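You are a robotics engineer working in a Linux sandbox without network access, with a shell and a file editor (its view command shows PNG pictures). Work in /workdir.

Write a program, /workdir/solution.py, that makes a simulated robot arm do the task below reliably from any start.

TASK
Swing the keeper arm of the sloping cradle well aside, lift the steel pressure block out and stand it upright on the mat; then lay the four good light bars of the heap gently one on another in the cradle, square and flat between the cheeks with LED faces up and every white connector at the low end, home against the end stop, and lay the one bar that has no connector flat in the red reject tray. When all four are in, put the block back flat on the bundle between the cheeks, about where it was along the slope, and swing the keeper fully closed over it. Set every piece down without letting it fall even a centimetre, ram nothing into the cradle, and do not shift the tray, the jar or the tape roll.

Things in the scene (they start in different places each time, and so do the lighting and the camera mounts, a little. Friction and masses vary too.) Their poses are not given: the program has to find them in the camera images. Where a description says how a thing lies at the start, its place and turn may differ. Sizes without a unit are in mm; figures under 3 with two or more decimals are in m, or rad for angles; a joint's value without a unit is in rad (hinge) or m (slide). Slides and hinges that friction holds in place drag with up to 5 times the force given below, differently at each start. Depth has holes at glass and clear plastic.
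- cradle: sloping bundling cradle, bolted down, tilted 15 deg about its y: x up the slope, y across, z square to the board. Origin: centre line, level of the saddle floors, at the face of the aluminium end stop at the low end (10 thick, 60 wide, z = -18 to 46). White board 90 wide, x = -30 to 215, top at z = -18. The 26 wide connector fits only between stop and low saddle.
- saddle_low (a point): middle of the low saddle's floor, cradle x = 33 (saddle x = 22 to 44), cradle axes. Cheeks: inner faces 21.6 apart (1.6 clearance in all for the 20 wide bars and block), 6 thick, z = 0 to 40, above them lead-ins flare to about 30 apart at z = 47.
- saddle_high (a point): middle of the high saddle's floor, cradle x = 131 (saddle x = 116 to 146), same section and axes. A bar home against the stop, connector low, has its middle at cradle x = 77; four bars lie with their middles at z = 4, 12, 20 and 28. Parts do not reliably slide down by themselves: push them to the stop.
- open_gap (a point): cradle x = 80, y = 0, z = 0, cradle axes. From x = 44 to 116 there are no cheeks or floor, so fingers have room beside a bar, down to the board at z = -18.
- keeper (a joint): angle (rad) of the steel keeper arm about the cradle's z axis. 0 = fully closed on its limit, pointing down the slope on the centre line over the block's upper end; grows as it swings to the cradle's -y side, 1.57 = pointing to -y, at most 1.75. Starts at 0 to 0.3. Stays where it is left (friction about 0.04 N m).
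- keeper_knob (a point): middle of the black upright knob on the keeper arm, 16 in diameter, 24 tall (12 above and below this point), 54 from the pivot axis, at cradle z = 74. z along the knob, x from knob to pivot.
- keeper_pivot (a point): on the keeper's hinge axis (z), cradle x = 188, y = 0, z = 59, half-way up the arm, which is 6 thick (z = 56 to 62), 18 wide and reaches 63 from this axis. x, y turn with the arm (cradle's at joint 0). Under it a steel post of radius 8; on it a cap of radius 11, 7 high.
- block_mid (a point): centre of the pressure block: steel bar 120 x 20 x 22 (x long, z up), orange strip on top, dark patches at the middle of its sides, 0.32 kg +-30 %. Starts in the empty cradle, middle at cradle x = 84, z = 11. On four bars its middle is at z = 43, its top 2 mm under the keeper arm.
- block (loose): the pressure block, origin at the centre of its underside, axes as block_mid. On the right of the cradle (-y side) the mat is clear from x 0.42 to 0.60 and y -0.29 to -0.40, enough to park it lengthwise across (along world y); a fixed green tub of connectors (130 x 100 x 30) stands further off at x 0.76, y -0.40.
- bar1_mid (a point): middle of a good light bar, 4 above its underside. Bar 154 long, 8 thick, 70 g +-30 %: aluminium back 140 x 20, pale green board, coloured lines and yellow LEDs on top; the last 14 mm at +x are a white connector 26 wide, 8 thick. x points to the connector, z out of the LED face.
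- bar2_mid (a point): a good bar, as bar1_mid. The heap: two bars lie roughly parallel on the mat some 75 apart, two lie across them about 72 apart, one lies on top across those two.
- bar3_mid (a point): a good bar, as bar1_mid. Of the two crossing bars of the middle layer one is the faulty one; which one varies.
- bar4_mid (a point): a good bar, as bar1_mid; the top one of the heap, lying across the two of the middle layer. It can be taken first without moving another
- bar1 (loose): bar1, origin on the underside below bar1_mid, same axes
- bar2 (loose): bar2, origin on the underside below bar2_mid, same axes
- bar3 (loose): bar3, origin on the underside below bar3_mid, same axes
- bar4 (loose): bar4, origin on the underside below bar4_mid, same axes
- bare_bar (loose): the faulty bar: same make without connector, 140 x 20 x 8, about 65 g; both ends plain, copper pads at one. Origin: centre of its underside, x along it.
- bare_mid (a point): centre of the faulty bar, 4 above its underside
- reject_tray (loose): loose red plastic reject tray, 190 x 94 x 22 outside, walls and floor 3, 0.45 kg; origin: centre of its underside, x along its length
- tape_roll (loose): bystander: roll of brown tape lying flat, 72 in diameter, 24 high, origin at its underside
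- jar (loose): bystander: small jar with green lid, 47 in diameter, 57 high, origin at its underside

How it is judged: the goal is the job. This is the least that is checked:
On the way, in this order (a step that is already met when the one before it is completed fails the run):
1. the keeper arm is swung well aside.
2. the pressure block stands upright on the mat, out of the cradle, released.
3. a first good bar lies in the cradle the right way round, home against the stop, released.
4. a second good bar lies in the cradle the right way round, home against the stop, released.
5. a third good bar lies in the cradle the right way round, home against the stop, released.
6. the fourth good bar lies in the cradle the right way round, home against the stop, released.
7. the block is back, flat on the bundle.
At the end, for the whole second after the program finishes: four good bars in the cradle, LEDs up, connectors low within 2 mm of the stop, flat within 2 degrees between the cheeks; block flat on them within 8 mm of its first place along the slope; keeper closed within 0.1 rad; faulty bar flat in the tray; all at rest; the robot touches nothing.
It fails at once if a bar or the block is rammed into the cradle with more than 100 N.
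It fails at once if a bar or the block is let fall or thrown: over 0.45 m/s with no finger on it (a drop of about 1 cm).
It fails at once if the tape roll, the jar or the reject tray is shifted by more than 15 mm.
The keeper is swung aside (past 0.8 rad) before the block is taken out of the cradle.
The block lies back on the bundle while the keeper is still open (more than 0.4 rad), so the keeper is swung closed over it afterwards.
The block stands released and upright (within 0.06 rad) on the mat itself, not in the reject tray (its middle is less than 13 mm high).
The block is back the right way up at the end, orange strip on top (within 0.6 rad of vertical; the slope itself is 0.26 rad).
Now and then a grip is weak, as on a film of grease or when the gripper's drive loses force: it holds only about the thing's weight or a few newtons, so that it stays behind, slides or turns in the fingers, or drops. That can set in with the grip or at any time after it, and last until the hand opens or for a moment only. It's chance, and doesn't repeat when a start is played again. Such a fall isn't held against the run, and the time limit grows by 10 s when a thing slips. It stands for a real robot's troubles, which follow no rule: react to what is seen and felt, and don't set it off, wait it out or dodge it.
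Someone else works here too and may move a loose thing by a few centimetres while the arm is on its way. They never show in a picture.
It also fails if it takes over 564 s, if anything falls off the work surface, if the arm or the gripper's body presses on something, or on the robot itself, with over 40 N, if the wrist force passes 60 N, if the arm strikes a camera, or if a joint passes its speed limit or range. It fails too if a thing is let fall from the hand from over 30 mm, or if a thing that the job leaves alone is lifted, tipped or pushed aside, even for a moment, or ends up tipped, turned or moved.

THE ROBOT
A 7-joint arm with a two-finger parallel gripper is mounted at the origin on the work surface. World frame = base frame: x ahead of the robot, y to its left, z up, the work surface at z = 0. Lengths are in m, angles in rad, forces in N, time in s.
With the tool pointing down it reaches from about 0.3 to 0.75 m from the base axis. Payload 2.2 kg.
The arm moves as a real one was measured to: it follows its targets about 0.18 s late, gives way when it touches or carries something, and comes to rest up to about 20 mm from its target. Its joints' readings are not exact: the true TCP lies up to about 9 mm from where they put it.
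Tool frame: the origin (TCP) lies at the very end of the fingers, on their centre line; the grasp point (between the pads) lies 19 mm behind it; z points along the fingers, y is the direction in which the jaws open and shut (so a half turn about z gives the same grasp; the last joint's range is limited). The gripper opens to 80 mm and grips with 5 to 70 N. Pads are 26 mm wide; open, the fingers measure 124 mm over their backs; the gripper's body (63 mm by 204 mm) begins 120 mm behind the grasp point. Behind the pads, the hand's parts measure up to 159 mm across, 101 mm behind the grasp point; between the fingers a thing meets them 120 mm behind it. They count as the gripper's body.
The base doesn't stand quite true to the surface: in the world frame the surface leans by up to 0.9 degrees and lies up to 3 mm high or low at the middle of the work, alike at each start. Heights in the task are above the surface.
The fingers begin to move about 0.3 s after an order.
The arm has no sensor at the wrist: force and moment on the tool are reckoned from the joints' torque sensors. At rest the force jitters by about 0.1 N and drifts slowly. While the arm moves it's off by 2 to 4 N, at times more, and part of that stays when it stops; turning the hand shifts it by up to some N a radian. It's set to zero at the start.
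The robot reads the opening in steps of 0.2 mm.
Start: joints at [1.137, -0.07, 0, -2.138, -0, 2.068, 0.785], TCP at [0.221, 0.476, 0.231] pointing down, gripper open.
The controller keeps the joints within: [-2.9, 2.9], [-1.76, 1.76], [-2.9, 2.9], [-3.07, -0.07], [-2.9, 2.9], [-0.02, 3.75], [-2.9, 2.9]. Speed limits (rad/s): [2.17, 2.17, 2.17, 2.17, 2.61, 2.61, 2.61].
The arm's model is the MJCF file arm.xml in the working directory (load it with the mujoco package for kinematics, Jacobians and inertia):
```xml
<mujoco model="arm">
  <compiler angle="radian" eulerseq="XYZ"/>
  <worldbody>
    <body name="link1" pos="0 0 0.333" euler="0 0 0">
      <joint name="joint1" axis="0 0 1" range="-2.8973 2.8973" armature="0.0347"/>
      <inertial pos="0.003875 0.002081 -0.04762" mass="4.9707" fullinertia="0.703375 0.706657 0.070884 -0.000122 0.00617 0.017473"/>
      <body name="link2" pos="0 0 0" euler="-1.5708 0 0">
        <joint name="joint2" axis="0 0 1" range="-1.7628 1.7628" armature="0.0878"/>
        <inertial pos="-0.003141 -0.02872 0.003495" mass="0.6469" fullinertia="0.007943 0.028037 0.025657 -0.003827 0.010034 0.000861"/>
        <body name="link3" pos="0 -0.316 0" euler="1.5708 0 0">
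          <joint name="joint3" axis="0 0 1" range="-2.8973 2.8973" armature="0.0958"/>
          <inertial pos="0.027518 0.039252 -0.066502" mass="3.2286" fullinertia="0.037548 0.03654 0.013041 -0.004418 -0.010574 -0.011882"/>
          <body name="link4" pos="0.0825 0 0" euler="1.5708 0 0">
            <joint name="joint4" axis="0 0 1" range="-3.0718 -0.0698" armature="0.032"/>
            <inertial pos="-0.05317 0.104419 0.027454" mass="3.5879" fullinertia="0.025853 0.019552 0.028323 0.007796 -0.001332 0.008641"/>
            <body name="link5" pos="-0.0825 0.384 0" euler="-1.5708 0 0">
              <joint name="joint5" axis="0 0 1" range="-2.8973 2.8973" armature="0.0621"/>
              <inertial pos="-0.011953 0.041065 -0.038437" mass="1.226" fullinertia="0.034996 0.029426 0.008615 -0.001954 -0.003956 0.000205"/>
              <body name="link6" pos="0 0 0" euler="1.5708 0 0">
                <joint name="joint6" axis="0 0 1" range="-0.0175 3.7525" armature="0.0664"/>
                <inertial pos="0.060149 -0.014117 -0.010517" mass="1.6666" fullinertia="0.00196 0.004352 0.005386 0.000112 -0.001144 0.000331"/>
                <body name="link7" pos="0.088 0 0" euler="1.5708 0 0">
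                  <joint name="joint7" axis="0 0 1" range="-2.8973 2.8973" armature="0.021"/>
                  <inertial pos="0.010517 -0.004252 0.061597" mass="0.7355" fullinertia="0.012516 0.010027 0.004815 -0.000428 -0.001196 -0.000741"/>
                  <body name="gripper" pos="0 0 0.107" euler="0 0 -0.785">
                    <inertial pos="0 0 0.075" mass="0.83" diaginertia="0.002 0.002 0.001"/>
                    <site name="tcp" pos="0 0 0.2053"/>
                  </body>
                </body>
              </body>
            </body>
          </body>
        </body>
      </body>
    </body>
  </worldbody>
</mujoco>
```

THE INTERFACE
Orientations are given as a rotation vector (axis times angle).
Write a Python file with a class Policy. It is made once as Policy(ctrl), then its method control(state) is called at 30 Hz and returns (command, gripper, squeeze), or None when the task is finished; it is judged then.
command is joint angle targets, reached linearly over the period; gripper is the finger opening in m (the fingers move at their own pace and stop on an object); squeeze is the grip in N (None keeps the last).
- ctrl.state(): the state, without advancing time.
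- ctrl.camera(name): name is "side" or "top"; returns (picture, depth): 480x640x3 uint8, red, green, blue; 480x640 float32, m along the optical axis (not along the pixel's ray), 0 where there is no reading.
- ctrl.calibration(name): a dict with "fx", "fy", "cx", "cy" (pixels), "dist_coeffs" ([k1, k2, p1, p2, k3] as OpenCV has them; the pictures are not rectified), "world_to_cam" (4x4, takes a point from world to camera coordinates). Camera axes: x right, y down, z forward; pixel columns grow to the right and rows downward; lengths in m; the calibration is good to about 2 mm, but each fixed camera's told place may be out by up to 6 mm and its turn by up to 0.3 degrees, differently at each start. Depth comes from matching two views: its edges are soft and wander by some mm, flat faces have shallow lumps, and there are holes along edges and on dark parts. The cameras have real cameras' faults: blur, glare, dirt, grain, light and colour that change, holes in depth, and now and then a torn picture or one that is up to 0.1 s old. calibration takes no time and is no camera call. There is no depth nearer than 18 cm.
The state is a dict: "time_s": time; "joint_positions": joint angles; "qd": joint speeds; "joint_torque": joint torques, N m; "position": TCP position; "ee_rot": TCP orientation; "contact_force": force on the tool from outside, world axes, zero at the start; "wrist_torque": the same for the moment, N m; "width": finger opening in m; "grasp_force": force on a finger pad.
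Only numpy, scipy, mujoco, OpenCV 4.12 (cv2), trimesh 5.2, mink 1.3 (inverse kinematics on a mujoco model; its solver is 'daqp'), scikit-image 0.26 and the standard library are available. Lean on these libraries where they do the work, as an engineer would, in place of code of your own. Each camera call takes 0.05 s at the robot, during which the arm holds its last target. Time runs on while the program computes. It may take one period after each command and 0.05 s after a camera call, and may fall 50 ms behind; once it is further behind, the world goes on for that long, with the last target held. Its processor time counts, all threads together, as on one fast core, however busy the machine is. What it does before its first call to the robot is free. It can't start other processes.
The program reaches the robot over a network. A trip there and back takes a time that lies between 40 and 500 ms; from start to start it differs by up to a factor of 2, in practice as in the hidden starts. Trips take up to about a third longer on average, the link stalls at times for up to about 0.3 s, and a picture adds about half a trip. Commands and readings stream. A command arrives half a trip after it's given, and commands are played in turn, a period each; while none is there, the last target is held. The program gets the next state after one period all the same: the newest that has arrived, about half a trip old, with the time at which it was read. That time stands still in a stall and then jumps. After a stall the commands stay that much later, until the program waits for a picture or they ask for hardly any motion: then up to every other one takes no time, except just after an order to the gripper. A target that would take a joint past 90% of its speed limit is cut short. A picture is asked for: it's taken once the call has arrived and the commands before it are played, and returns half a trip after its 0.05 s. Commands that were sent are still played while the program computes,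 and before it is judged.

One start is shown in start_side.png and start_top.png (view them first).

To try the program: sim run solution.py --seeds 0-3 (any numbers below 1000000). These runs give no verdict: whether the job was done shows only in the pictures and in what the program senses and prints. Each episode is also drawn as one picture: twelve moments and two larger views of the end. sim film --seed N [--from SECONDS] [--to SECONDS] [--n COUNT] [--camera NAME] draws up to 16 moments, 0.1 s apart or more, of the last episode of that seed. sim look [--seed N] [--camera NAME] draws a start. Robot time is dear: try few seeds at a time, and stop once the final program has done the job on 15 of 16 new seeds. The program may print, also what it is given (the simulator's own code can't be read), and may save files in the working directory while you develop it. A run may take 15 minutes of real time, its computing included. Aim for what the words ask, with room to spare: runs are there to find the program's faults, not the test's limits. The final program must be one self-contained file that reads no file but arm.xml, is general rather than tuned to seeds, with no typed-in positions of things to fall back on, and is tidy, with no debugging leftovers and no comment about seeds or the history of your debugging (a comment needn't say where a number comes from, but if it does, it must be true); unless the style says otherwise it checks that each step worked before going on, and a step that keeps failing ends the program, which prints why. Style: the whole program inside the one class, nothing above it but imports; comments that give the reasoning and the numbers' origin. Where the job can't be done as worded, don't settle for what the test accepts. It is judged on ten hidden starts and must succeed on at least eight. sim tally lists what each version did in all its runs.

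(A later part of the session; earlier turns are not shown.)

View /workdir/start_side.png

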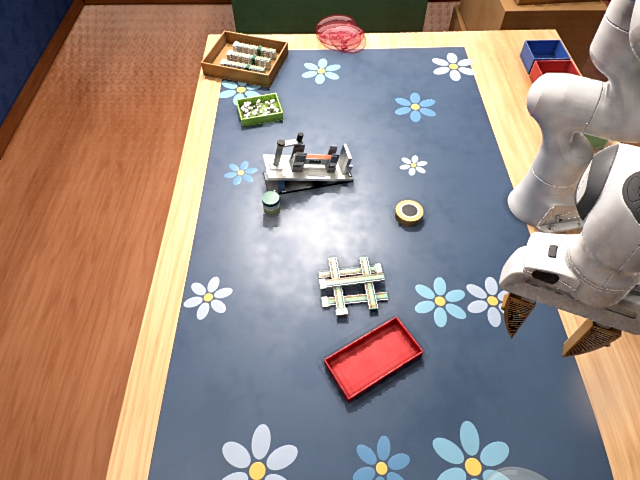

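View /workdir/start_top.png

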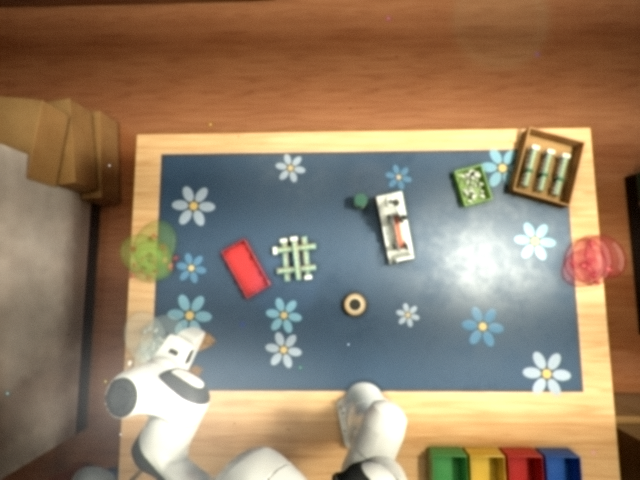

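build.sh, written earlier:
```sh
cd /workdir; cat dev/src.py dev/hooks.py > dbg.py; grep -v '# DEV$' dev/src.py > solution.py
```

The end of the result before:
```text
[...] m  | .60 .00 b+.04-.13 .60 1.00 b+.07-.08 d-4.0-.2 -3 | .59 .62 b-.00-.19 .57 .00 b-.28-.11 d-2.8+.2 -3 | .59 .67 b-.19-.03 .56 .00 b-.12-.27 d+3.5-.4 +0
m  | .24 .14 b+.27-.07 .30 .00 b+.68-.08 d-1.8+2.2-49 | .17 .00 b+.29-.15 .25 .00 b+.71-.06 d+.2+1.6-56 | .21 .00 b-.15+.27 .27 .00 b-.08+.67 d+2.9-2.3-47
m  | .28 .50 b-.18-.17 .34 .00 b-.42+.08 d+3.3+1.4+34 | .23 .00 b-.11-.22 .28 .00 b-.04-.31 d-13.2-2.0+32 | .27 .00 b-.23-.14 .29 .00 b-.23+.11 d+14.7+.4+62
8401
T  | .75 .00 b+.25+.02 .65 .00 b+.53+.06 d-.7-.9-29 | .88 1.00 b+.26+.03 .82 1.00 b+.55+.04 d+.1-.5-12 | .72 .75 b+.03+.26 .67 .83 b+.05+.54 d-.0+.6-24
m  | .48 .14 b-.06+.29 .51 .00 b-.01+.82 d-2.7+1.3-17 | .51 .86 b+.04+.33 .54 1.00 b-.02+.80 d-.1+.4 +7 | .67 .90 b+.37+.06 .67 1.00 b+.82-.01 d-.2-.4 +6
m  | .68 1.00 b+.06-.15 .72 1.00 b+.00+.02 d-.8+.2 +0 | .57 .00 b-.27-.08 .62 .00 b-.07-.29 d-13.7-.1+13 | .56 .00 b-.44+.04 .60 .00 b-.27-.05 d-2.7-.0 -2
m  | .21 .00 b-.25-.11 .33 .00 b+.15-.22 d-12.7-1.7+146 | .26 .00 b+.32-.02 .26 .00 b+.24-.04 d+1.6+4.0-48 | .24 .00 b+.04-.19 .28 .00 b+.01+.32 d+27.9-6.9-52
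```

```bash
cd /workdir && cat > /tmp/e.py <<'E'
from dev.ed import *
F='dev/src.py'
sub(F,("""                colour = np.median(self.colours(self.scene.top, middle_line), 0)
""","""                colour = np.mean([np.median(self.colours(view, middle_line), 0) for view in self.views()], 0)
"""),
("""    def free_spot(self""",'''    def views(self):
        """The sharp one first. Glare can blind either camera at some place, but seldom both at the same."""
        return self.scene.side, self.scene.top

    def free_spot(self'''),
("""        # Glare can wash the red out in one camera, but hardly in both.
        for view in self.scene.top, self.scene.side:""","""        for view in reversed(self.views()):"""),
("if green > 0.8 * red)","if red < 1.15 * green)"),
("""        fit = self.fit_ends(block)
        along = self.apply""","""        fit = self.fit_piece(self.scene.side, block)
        along = self.apply"""),
("""        if fit.support < 0.55 or fit.end_support < 0.25 or np.linalg.norm(fit.x[:2]) > 0.004:
""","""        # What glare hid of its outline in the survey is not asked for now.
        if (fit.support < min(0.55, piece.seen.support - 0.1) or fit.end_support < min(0.25, piece.seen.end_support)
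                or np.linalg.norm(fit.x[:2]) > 0.005):
"""))
between(F,"    def find_bar(self","    def slot_top",'''    def find_bar(self, good, bare):
        """The highest free bar of the kinds wanted that has its green face up, as far as glare lets that be seen."""
        for face, (red, green, blue) in self.faces():
            if red < 1.15 * green and (green > 1.02 * blue or blue > 220) and not self.lies_in_tray(face):
                bar = self.read_bar(face, [(True, 0), (True, np.pi)] * good + [(False, 0)] * bare)
                if bar:
                    return bar
        return None

    def read_bar(self, face, kinds):
        """Tells which of the `kinds` (good, turn) of bar a ridge is, and fits it; None if it is no bar."""
        height = face[2, 3] + 0.001  # soft depth edges take about this much off a narrow strip
        if abs(face[2, 0]) < 0.045 and height < 0.028:  # lying level, on the mat or on one or two bars
            face = self.frame((*face[:2, 3], self.LAYER * max(1, round(height / self.LAYER))), self.heading(face))
        options = []
        for good, turn in kinds:
            bar, score = self.bar(face @ self.frame((0, 0, -self.LAYER), turn), good), 0
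            fits = self.locate(bar)
            for view, fit in zip(self.views(), fits):
                # In pictures a connector is 30 % or more bluer than the board, and a plain end about as blue as it.
                front = (min(0, self.blueness(view, fit.pose, 70, 1.3)) if good else self.blueness(view, fit.pose, 63))
                wrong = abs(front) + abs(self.blueness(view, fit.pose, -70 if good else -63))
                score += 2 * fit.support + fit.end_support - 2.5 * min(wrong, 0.4)
            options.append((score, bar, fits))
        score, bar, fits = max(options, key=lambda option: option[0])
        self.note("bar", bar.good, bar.pose[:3, 3], self.heading(bar.pose), height, np.array([o[0] for o in options]), np.array([(f.support, f.end_support) for f in fits]).ravel(), fit=fits[0])  # DEV
        return bar if score > 1.5 and max(fit.support for fit in fits) > 0.55 else None

    def blueness(self, view, T, x, expected=1.0):
        """By what share a bar's top at x (mm) is bluer than `expected` times its board, or than full white."""
        patch = self.colours(view, self.apply(T, self.lattice((x - 2, x, x + 2), (-5, 0, 5), (8,))))
        board = self.colours(view, self.apply(T, self.lattice(range(-50, 50, 4), (-3, 3), (8,))))
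        return patch[:, 2].mean() / np.clip(expected * np.median(board[:, 2]), 1, 255) - 1

    def locate(self, piece):
        """Fits a piece in both of the survey's pictures. It is placed by the sharp one, unless that shows it badly."""
        side, top = fits = [self.fit_piece(view, piece) for view in self.views()]
        best = side if side.support + side.end_support / 2 > top.support + top.end_support / 2 - 0.25 else top
        piece.pose, piece.seen = best.pose, side
        return fits

    def find_block(self):
        """The block, if it stands upright on the mat."""
        for face, (red, green, _) in self.faces():
            if red > 1.1 * green and 0.016 < face[2, 3] < 0.027 and abs(face[2, 0]) < 0.06:
                block = self.block(self.frame((*face[:2, 3], 0), self.heading(face)))
                fits = self.locate(block)
                self.note("block", block.pose[:3, 3], face[:3, 3], np.array([(f.support, f.end_support) for f in fits]).ravel(), fit=fits[0])  # DEV
                if max(fit.support for fit in fits) > 0.5:
                    return block
        return None

''')
E
python - < /tmp/e.py; sh dev/build.sh
cat > dev/b3.py <<'E'
from st import *
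def kp(P):
    out=[]
    for v in P.views():
        p=P.apply(np.linalg.inv(P.cradle),P.cloud(v))-(0.188,0,0); r=np.hypot(p[:,0],p[:,1])
        m=(r>0.02)&(r<0.066)&(p[:,2]>0.057)&(p[:,2]<0.095); a=np.arctan2(-p[m,1],-p[m,0]); out+= [np.median(a),m.sum()]
        m&=p[:,2]>0.068; m&=r>.04;a=np.arctan2(-p[m,1],-p[m,0]); out+= [np.median(a),m.sum()]
    return np.array(out)
if __name__=='__main__':
  for i in IDS:
    P=start(i); P.first_look(); b=P.find_bar(1,1); k=P.find_keeper()
    bd=[np.median(P.colours(P.scene.side,P.apply(P.cradle@P.frame((.077,0,h)),P.lattice([*range(-88,-45,4),*range(48,89,4)],(-14,0,14),(-3,4,11))))[:,0]) for h in (.088,.112,.136)]
    print(i,[(x[0],x[4],x[5]) for x in P.get('bar')],'kp',np.array(P.get('keeper')[0]),kp(P),np.round(bd))
  for i in '6069 8401 5168 3665 5864 4700 4852'.split():
    P=load_policy(i); print(i)
    for g in surveys(i):
        P.use(g); P.notes=[]; b=P.find_bar(1,1); bl=P.find_block(); P.find_keeper(); get=lambda n:[a[1:] for a,k in P.notes if a[0]==n]
        print(' %3.0f'%g[0][3]['time_s'],[(x[0],round(x[3]*1e3),x[4],x[5]) for x in get('bar')],b is not None,[x[2] for x in get('block')],P.bare_bar_is_rejected(),'kp',np.array(get('keeper')[0]),kp(P)[::2])
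E
OMP_NUM_THREADS=1 python dev/b3.py 2>&1 | sed 's/array//g'
```

```text
3532 [(True, ([5.089, 3.22 , 1.439]), ([0.821, 1.   , 0.782, 1.   ]))] kp [0.12  0.218 0.95 ] [ 0.159 82.     0.179 24.     0.206 40.     0.187 12.   ] [102. 101. 102.]
3665 [(True, ([2.52 , 4.648, 1.096]), ([0.745, 1.   , 0.753, 1.   ]))] kp [-0.08   0.037  0.778] [-0.003 47.     0.037 15.     0.034 57.     0.013 20.   ] [82. 80. 77.]
3917 [(True, ([4.665, 3.514, 2.392]), ([0.766, 0.833, 0.695, 1.   ]))] kp [-0.1    0.019  0.833] [-0.012 51.     0.045 15.    -0.011 58.    -0.036 24.   ] [179. 172. 175.]
4384 [(True, ([4.592, 2.972, 2.13 ]), ([0.782, 0.667, 0.805, 1.   ]))] kp [0.06  0.196 0.667] [ 0.162 61.     0.204 19.     0.141 41.     0.174 15.   ] [145. 142. 143.]
4524 [(True, ([3.697, 2.163, 1.931]), ([0.69 , 0.   , 0.817, 1.   ]))] kp [0.    0.055 0.474] [ 0.104 68.     0.126 17.     0.099 52.     0.136 14.   ] [187. 173. 163.]
4700 [(True, ([2.862, 4.505, 0.759]), ([0.85 , 1.   , 0.783, 1.   ]))] kp [0.02  0.132 0.95 ] [ 0.056 70.     0.116 29.     0.097 45.     0.076 13.   ] [72. 75. 80.]
4826 [(True, ([2.266, 4.563, 1.143]), ([0.819, 0.857, 0.793, 0.75 ]))] kp [-0.1    0.034  0.85 ] [-0.033 62.     0.017 20.    -0.054 60.    -0.031 23.   ] [85. 83. 86.]
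4852 [(True, ([4.89 , 2.933, 1.726]), ([0.779, 1.   , 0.759, 1.   ]))] kp [0.02  0.126 0.889] [ 0.158 55.     0.188 17.     0.104 54.     0.097 17.   ] [109. 108. 106.]
5168 [(True, ([4.915, 2.521, 0.795]), ([0.763, 1.   , 0.827, 1.   ]))] kp [0.08 0.19 1.  ] [ 0.173 54.     0.163 16.     0.146 46.     0.151 17.   ] [63. 63. 63.]
5349 [(True, ([4.981, 2.694, 1.627]), ([0.853, 1.   , 0.807, 1.   ]))] kp [0.06  0.128 0.95 ] [ 0.145 64.     0.158 20.     0.124 54.     0.076 14.   ] [87. 89. 89.]
5864 [(True, ([4.572, 3.106, 1.92 ]), ([0.741, 0.667, 0.805, 1.   ]))] kp [-0.08   0.016  1.   ] [-0.067 85.    -0.042 29.     0.034 57.    -0.003 20.   ] [144. 141. 140.]
5886 [(True, ([5.144, 2.693, 1.322]), ([0.843, 1.   , 0.805, 1.   ]))] kp [-0.06   0.041  0.944] [ 0.015 61.     0.006 23.     0.038 45.     0.01  15.   ] [104. 103. 100.]
5937 [(True, ([4.563, 2.567, 1.346]), ([0.646, 0.714, 0.819, 1.   ]))] kp [0.02  0.129 0.667] [ 0.053 62.     0.108 21.     0.082 50.     0.078 20.   ] [143. 141. 135.]
6069 [(True, ([4.735, 2.323, 1.286]), ([0.766, 1.   , 0.848, 1.   ]))] kp [0.24  0.258 1.   ] [ 0.2   65.     0.211 20.     0.256 50.     0.264 20.   ] [86. 86. 84.]
6095 [(True, ([2.785, 5.121, 1.152]), ([0.875, 1.   , 0.848, 1.   ]))] kp [-0.1   -0.014  1.   ] [-0.055 61.     0.008 21.     0.034 53.     0.034 19.   ] [51. 50. 49.]
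6649 [(True, ([4.287, 2.359, 1.131]), ([0.766, 0.833, 0.829, 1.   ]))] kp [0.16  0.225 1.   ] [ 0.216 50.     0.219 13.     0.2   54.     0.2   16.   ] [64. 62. 59.]
6698 [(True, ([2.743, 4.906, 1.336]), ([0.843, 1.   , 0.756, 1.   ]))] kp [0.14  0.223 1.   ] [ 0.187 89.     0.217 23.     0.239 52.     0.272 19.   ] [99. 98. 98.]
6870 [(True, ([4.736, 3.013, 1.741]), ([0.77 , 0.714, 0.805, 1.   ]))] kp [-0.1   -0.029  0.95 ] [-0.008 46.    -0.006 13.    -0.072 59.    -0.072 17.   ] [137. 139. 138.]
7287 [(True, ([3.472, 4.858, 1.643]), ([0.779, 1.   , 0.797, 1.   ]))] kp [0.02  0.123 1.   ] [ 0.088 47.     0.117 14.     0.095 50.     0.123 15.   ] [161. 159. 156.]
7356 [(True, ([1.852, 4.894, 0.98 ]), ([0.886, 0.714, 0.805, 1.   ]))] kp [0.1   0.187 0.944] [ 0.211 62.     0.219 16.     0.2   34.     0.173 11.   ] [103. 103. 103.]
7595 [(True, ([5.086, 3.546, 2.378]), ([0.836, 1.   , 0.75 , 1.   ]))] kp [-0.02   0.026  0.95 ] [-0.023 50.     0.    16.    -0.    53.     0.016 15.   ] [88. 84. 81.]
7716 [(True, ([4.71 , 2.583, 1.659]), ([0.793, 0.833, 0.85 , 1.   ]))] kp [-0.06   0.033  0.889] [-0.025 73.    -0.008 23.     0.047 50.     0.053 16.   ] [150. 150. 139.]
8401 [(True, ([5.226, 2.381, 1.136]), ([0.881, 1.   , 0.819, 1.   ]))] kp [-0.06  0.04  1.  ] [-0.019 74.     0.004 28.     0.002 45.     0.029 16.   ] [69. 72. 72.]
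6069
   1 [(True, 23, ([4.705, 2.368, 1.319]), ([0.766, 1.   , 0.833, 1.   ]))] True [] False kp [0.28  0.287 0.95 ] [0.221 0.232 0.298 0.298]
  56 [(True, 23, ([5.077, 2.862, 1.519]), ([0.784, 1.   , 0.833, 1.   ]))] True [] False kp [1.5   1.503 1.   ] [1.516 1.511 1.556 1.56 ]
  92 [(True, 23, ([5.014, 2.782, 1.406]), ([0.793, 1.   , 0.821, 1.   ]))] True [([1., 1., 1., 1.])] False kp [1.5   1.507 1.   ] [1.504 1.504 1.562 1.57 ]
 127 [(True, 17, ([3.329, 5.27 , 1.748]), ([0.833, 1.   , 0.861, 1.   ]))] True [([1.   , 1.   , 0.982, 0.667])] False kp [1.5   1.503 1.   ] [1.481 1.495 1.523 1.535]
 164 [(False, 15, ([0.974, 0.85 , 4.618]), ([0.821, 1.   , 0.886, 1.   ]))] True [([1.   , 1.   , 0.982, 0.667])] False kp [1.5   1.502 1.   ] [1.52  1.52  1.528 1.568]
 168 [(False, 15, ([0.854, 0.778, 4.625]), ([0.833, 1.   , 0.871, 1.   ]))] True [([1.   , 1.   , 0.982, 0.667])] False kp [1.5   1.504 1.   ] [1.508 1.517 1.532 1.561]
 201 [(False, 15, ([0.91 , 0.803, 4.628]), ([0.821, 1.   , 0.886, 1.   ]))] True [([1., 1., 1., 1.])] False kp [1.5   1.503 1.   ] [1.499 1.523 1.548 1.551]
 205 [(False, 15, ([1.004, 0.85 , 4.578]), ([0.81 , 1.   , 0.871, 1.   ]))] True [([1., 1., 1., 1.])] False kp [1.5   1.503 1.   ] [1.492 1.515 1.539 1.557]
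 234 [(True, 9, ([3.224, 5.635, 2.344]), ([0.947, 1.   , 0.974, 1.   ]))] True [([1.   , 1.   , 0.982, 1.   ])] True kp [1.5   1.504 1.   ] [1.49  1.514 1.53  1.559]
 290 [(True, 7, ([5.719, 3.633, 2.237]), ([0.972, 1.   , 0.975, 1.   ]))] True [([1., 1., 1., 1.])] True kp [1.5   1.504 1.   ] [1.494 1.495 1.531 1.557]
 328 [(True, 7, ([4.934, 3.517, 2.595]), ([0.976, 1.   , 0.949, 1.   ]))] True [([1., 1., 1., 1.])] True kp [1.5   1.502 1.   ] [1.504 1.499 1.516 1.535]
 332 [(True, 8, ([4.984, 3.544, 2.638]), ([0.976, 1.   , 0.949, 1.   ]))] True [([1., 1., 1., 1.])] True kp [1.5   1.502 1.   ] [1.496 1.507 1.542 1.56 ]
 384 [(True, 8, ([5.145, 3.704, 1.538]), ([0.976, 1.   , 0.974, 1.   ]))] True [([1., 1., 1., 1.])] True kp [1.5   1.504 1.   ] [1.503 1.508 1.511 1.538]
 402 [(True, 8, ([5.297, 3.463, 2.374]), ([0.925, 0.8  , 0.974, 1.   ]))] True [([1., 1., 1., 1.])] True kp [1.5   1.503 1.   ] [1.497 1.503 1.553 1.574]
 406 [(True, 7, ([4.967, 3.773, 2.674]), ([0.975, 1.   , 0.974, 1.   ]))] True [([1.   , 1.   , 0.982, 0.667])] True kp [1.5   1.502 1.   ] [1.496 1.491 1.517 1.539]
 435 [(True, 8, ([4.915, 3.755, 2.678]), ([0.976, 1.   , 0.936, 1.   ]))] True [([1., 1., 1., 1.])] True kp [1.5   1.504 1.   ] [1.491 1.491 1.542 1.556]
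 439 [(True, 8, ([4.646, 3.805, 2.625]), ([0.963, 0.75 , 0.949, 1.   ]))] True [([1.   , 1.   , 0.982, 0.667])] True kp [1.5   1.504 1.   ] [1.481 1.489 1.531 1.556]
 470 [(True, 7, ([4.878, 3.374, 2.658]), ([0.977, 1.   , 0.949, 1.   ]))] True [([1.   , 1.   , 0.982, 0.667])] True kp [1.5   1.504 1.   ] [1.465 1.495 1.532 1.551]
 473 [(True, 8, ([4.944, 3.607, 2.618]), ([0.963, 1.   , 0.962, 1.   ]))] True [([1., 1., 1., 1.])] True kp [1.5   1.503 1.   ] [1.493 1.496 1.515 1.552]
 503 [(True, 8, ([5.339, 3.576, 2.464]), ([0.935, 0.8  , 0.974, 1.   ]))] True [([1.   , 1.   , 0.964, 0.667])] True kp [1.5   1.504 1.   ] [1.497 1.5   1.545 1.555]
 507 [(True, 8, ([5.354, 3.782, 2.439]), ([0.935, 0.8  , 0.974, 1.   ]))] True [([1., 1., 1., 1.])] True kp [1.5   1.503 1.   ] [1.51  1.51  1.521 1.551]
8401
   1 [(True, 22, ([5.224, 2.357, 1.071]), ([0.881, 1.   , 0.819, 1.   ]))] True [] False kp [-0.04   0.051  1.   ] [0.006 0.015 0.082 0.082]
  53 [(True, 22, ([5.149, 2.381, 1.108]), ([0.881, 1.   , 0.795, 1.   ]))] True [] False kp [1.26  1.281 1.   ] [1.25  1.237 1.276 1.278]
  91 [(True, 22, ([5.218, 2.519, 1.175]), ([0.881, 1.   , 0.819, 1.   ]))] True [([1., 1., 1., 1.])] False kp [1.28  1.285 1.   ] [1.23  1.241 1.276 1.267]
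 123 [(True, 16, ([2.173, 4.719, 0.824]), ([0.792, 0.9  , 0.756, 1.   ]))] True [([1., 1., 1., 1.])] False kp [1.26  1.284 1.   ] [1.242 1.25  1.273 1.281]
 157 [(False, 16, ([0.89 , 0.798, 4.277]), ([0.826, 1.   , 0.861, 0.75 ]))] True [([1., 1., 1., 1.])] False kp [1.26  1.283 1.   ] [1.273 1.277 1.316 1.306]
 185 [(True, 8, ([5.615, 3.222, 1.905]), ([0.973, 1.   , 0.988, 1.   ]))] True [([1., 1., 1., 1.])] True kp [1.26  1.284 1.   ] [1.25  1.254 1.296 1.275]
 219 [(True, 8, ([3.051, 5.537, 1.89 ]), ([0.906, 0.833, 0.976, 1.   ]))] True [([1., 1., 1., 1.])] True kp [1.28  1.283 1.   ] [1.246 1.266 1.28  1.275]
 248 [] False [([1., 1., 1., 1.])] True kp [1.28  1.284 1.   ] [1.216 1.228 1.253 1.276]
 279 [] False [] True kp [1.28  1.283 1.   ] [1.265 1.252 1.276 1.276]
 297 [] False [] True kp [-0.04   0.024  1.   ] [-0.098 -0.093  0.053  0.021]
5168
   1 [(True, 24, ([4.866, 2.48 , 0.795]), ([0.763, 1.   , 0.802, 1.   ]))] True [] False kp [0.08  0.191 0.944] [0.184 0.172 0.192 0.195]
  55 [(True, 23, ([4.911, 2.504, 0.851]), ([0.788, 1.   , 0.79 , 1.   ]))] True [] False kp [1.34  1.337 0.833] [1.376 1.387 1.329 1.36 ]
  86 [(True, 23, ([4.987, 2.48 , 0.851]), ([0.797, 1.   , 0.802, 1.   ]))] True [] False kp [1.34  1.338 0.889] [1.361 1.376 1.322 1.332]
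 130 [(True, 22, ([4.954, 2.529, 0.878]), ([0.797, 1.   , 0.815, 1.   ]))] True [([1., 1., 1., 1.])] False kp [1.34  1.341 0.889] [1.4   1.388 1.344 1.361]
 167 [(False, 17, ([0.744, 0.643, 4.612]), ([0.839, 1.   , 0.875, 1.   ]))] True [([1., 1., 1., 1.])] False kp [1.34  1.341 0.889] [1.371 1.363 1.342 1.348]
 201 [(False, 16, ([0.816, 0.653, 4.618]), ([0.849, 1.   , 0.861, 1.   ]))] True [([1.   , 1.   , 0.983, 0.667])] False kp [1.34  1.338 0.889] [1.379 1.415 1.341 1.35 ]
 233 [(True, 16, ([2.348, 4.928, 1.023]), ([0.848, 0.9  , 0.75 , 1.   ]))] True [([1., 1., 1., 1.])] True kp [1.34  1.339 0.889] [1.404 1.394 1.344 1.35 ]
 274 [(True, 9, ([2.582, 5.44 , 1.344]), ([0.861, 0.833, 0.988, 1.   ]))] True [([1., 1., 1., 1.])] True kp [1.34  1.338 0.889] [1.363 1.363 1.337 1.34 ]
 311 [(True, 8, ([2.599, 5.461, 1.353]), ([0.87 , 0.833, 0.988, 1.   ]))] True [([1., 1., 1., 1.])] True kp [1.34  1.339 0.889] [1.361 1.379 1.343 1.355]
 351 [(False, 24, ([-1.802, -1.526, -1.287]), ([0.113, 0.   , 0.096, 0.   ])), (True, 8, ([5.714, 2.833, 1.438]), ([0.967, 1.   , 0.987, 1.   ]))] True [([1.   , 1.   , 0.983, 1.   ])] True kp [1.34  1.337 0.889] [1.367 1.37  1.34  1.344]
 386 [(True, 12, ([ 0.512, -0.243, -0.041]), ([0.439, 0.4  , 0.198, 0.   ]))] False [([1., 1., 1., 1.])] True kp [1.34  1.337 0.833] [1.371 1.375 1.331 1.35 ]
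 449 [(True, 15, ([2.88 , 5.388, 1.434]), ([0.865, 0.8  , 0.975, 1.   ]))] True [([1., 1., 1., 1.])] True kp [1.34  1.339 0.889] [1.403 1.419 1.33  1.356]
 468 [(True, 15, ([3.106, 5.376, 1.434]), ([0.865, 0.8  , 0.975, 1.   ]))] True [([1., 1., 1., 1.])] True kp [1.34  1.339 0.833] [1.379 1.389 1.355 1.365]
 480 [(True, 15, ([2.785, 5.394, 1.406]), ([0.865, 0.8  , 0.988, 1.   ]))] True [([1., 1., 1., 1.])] True kp [1.72  1.735 0.889] [1.748 1.73  1.722 1.725]
3665
   1 [(True, 22, ([2.52 , 4.605, 1.068]), ([0.736, 1.   , 0.741, 1.   ]))] True [] False kp [-0.1   -0.015  0.778] [-0.066 -0.008  0.034  0.012]
  53 [(True, 23, ([2.491, 4.763, 0.788]), ([0.718, 1.   , 0.728, 1.   ]))] True [] False kp [1.32  1.317 0.889] [1.254 1.265 1.318 1.347]
  70 [(True, 22, ([2.244, 4.305, 0.442]), ([0.664, 1.   , 0.728, 1.   ]))] True [] False kp [1.32  1.314 0.667] [1.288 1.27  1.331 1.347]
 106 [(True, 21, ([2.515, 4.434, 0.747]), ([0.664, 1.   , 0.765, 1.   ]))] True [([1., 1., 1., 1.])] False kp [1.32  1.316 0.5  ] [1.261 1.273 1.331 1.331]
 139 [(True, 16, ([2.706, 4.065, 2.456]), ([0.819, 1.   , 0.829, 1.   ]))] True [([1.   , 1.   , 0.983, 0.667])] False kp [1.32  1.309 0.5  ] [1.253 1.259 1.312 1.343]
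 173 [(False, 15, ([0.679, 0.633, 3.945]), ([0.81 , 1.   , 0.778, 1.   ]))] True [([1., 1., 1., 1.])] False kp [1.32  1.31  0.667] [1.273 1.262 1.312 1.344]
 204 [(True, 8, ([3.234, 5.209, 1.403]), ([0.889, 0.8  , 0.963, 1.   ]))] True [([1., 1., 1., 1.])] True kp [1.32  1.313 0.667] [1.299 1.324 1.31  1.347]
 235 [(True, 7, ([5.85 , 2.854, 1.504]), ([0.973, 1.   , 0.975, 1.   ]))] True [([1., 1., 1., 1.])] True kp [1.32  1.312 0.722] [1.256 1.259 1.317 1.343]
 254 [(True, 8, ([5.443, 3.094, 1.57 ]), ([0.964, 0.833, 0.988, 1.   ]))] True [([1., 1., 1., 1.])] True kp [1.32  1.315 0.722] [1.271 1.275 1.314 1.345]
 273 [(True, 7, ([5.532, 2.903, 1.582]), ([0.973, 0.833, 0.988, 1.   ]))] True [([1., 1., 1., 1.])] True kp [1.34  1.311 0.556] [1.246 1.253 1.314 1.345]
 313 [] False [([1., 1., 1., 1.])] True kp [1.32  1.311 0.556] [1.274 1.269 1.314 1.346]
 329 [] False [([1., 1., 1., 1.])] True kp [1.3   1.314 0.778] [1.281 1.302 1.314 1.347]
 336 [] False [([1., 1., 1., 1.])] True kp [1.32  1.319 0.611] [1.234 1.246 1.314 1.345]
 361 [(True, 23, ([-1.177, -0.237, -0.342]), ([0.259, 0.2  , 0.065, 0.   ]))] False [([1., 1., 1., 1.])] True kp [1.32  1.321 0.889] [1.28  1.29  1.342 1.347]
5864
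   1 [(True, 24, ([4.543, 3.088, 2.03 ]), ([0.741, 0.667, 0.79 , 1.   ]))] True [] False kp [-0.06  0.03  1.  ] [-0.061 -0.032  0.075  0.037]
  51 [(True, 24, ([4.864, 2.98 , 1.799]), ([0.776, 0.833, 0.815, 1.   ]))] True [] False kp [1.48  1.468 1.   ] [1.47  1.47  1.461 1.496]
4700
   1 [(True, 23, ([2.863, 4.506, 0.787]), ([0.85 , 1.   , 0.783, 1.   ]))] True [] False kp [0.02  0.119 0.95 ] [0.045 0.105 0.127 0.104]
  54 [(True, 23, ([2.716, 5.051, 1.178]), ([0.85 , 1.   , 0.795, 1.   ]))] True [] False kp [1.46  1.462 1.   ] [1.482 1.478 1.47  1.485]
  94 [(True, 23, ([2.733, 5.012, 1.194]), ([0.858, 1.   , 0.795, 1.   ]))] True [([1., 1., 1., 1.])] False kp [1.46  1.463 1.   ] [1.491 1.478 1.455 1.496]
 132 [(False, 16, ([0.901, 0.84 , 4.345]), ([0.901, 1.   , 0.806, 1.   ]))] True [([1., 1., 1., 1.])] False kp [1.46  1.463 1.   ] [1.46  1.457 1.456 1.469]
 160 [(True, 15, ([2.515, 5.205, 1.187]), ([0.894, 1.   , 0.843, 1.   ]))] True [([1., 1., 1., 1.])] True kp [1.46  1.472 1.   ] [1.502 1.498 1.482 1.5  ]
 195 [(True, 8, ([2.976, 5.627, 1.822]), ([0.983, 1.   , 0.988, 1.   ]))] True [([1., 1., 1., 1.])] True kp [1.46  1.463 1.   ] [1.499 1.485 1.453 1.497]
 230 [(True, 7, ([5.33 , 2.629, 1.229]), ([0.795, 1.   , 0.963, 1.   ]))] True [([1., 1., 1., 1.])] True kp [1.46  1.462 1.   ] [1.496 1.496 1.483 1.503]
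 263 [] False [([1., 1., 1., 1.])] True kp [1.46  1.463 1.   ] [1.477 1.474 1.471 1.491]
 297 [] False [] True kp [1.46  1.463 1.   ] [1.48  1.458 1.447 1.491]
 315 [] False [] True kp [-0.1   -0.011  1.   ] [-0.102 -0.07  -0.015 -0.021]
4852
   1 [(True, 21, ([4.85 , 2.93 , 1.706]), ([0.77 , 1.   , 0.747, 1.   ]))] True [] False kp [0.04  0.136 1.   ] [0.168 0.193 0.164 0.134]
  56 [(True, 22, ([4.855, 2.941, 1.723]), ([0.726, 1.   , 0.771, 1.   ]))] True [] False kp [1.36  1.377 1.   ] [1.345 1.342 1.344 1.362]
  94 [(True, 21, ([5.001, 2.876, 1.657]), ([0.77 , 1.   , 0.795, 1.   ]))] True [([1., 1., 1., 1.])] False kp [1.36  1.379 1.   ] [1.373 1.394 1.338 1.363]
 129 [(False, 15, ([0.924, 0.776, 4.642]), ([0.849, 0.857, 0.836, 1.   ]))] True [([1., 1., 1., 1.])] False kp [1.36  1.379 1.   ] [1.359 1.357 1.36  1.372]
 132 [(True, 15, ([3.212, 5.173, 1.914]), ([0.86, 1.  , 0.84, 1.  ]))] True [([1., 1., 1., 1.])] False kp [1.36  1.377 1.   ] [1.339 1.344 1.337 1.354]
 188 [(True, 15, ([2.785, 5.231, 1.814]), ([0.882, 1.   , 0.84 , 1.   ]))] True [([1., 1., 1., 1.])] False kp [1.36  1.377 1.   ] [1.386 1.391 1.377 1.377]
 235 [(True, 16, ([3.155, 5.186, 1.764]), ([0.86, 1.  , 0.84, 1.  ]))] True [([1., 1., 1., 1.])] False kp [1.36  1.377 1.   ] [1.353 1.382 1.339 1.344]
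```

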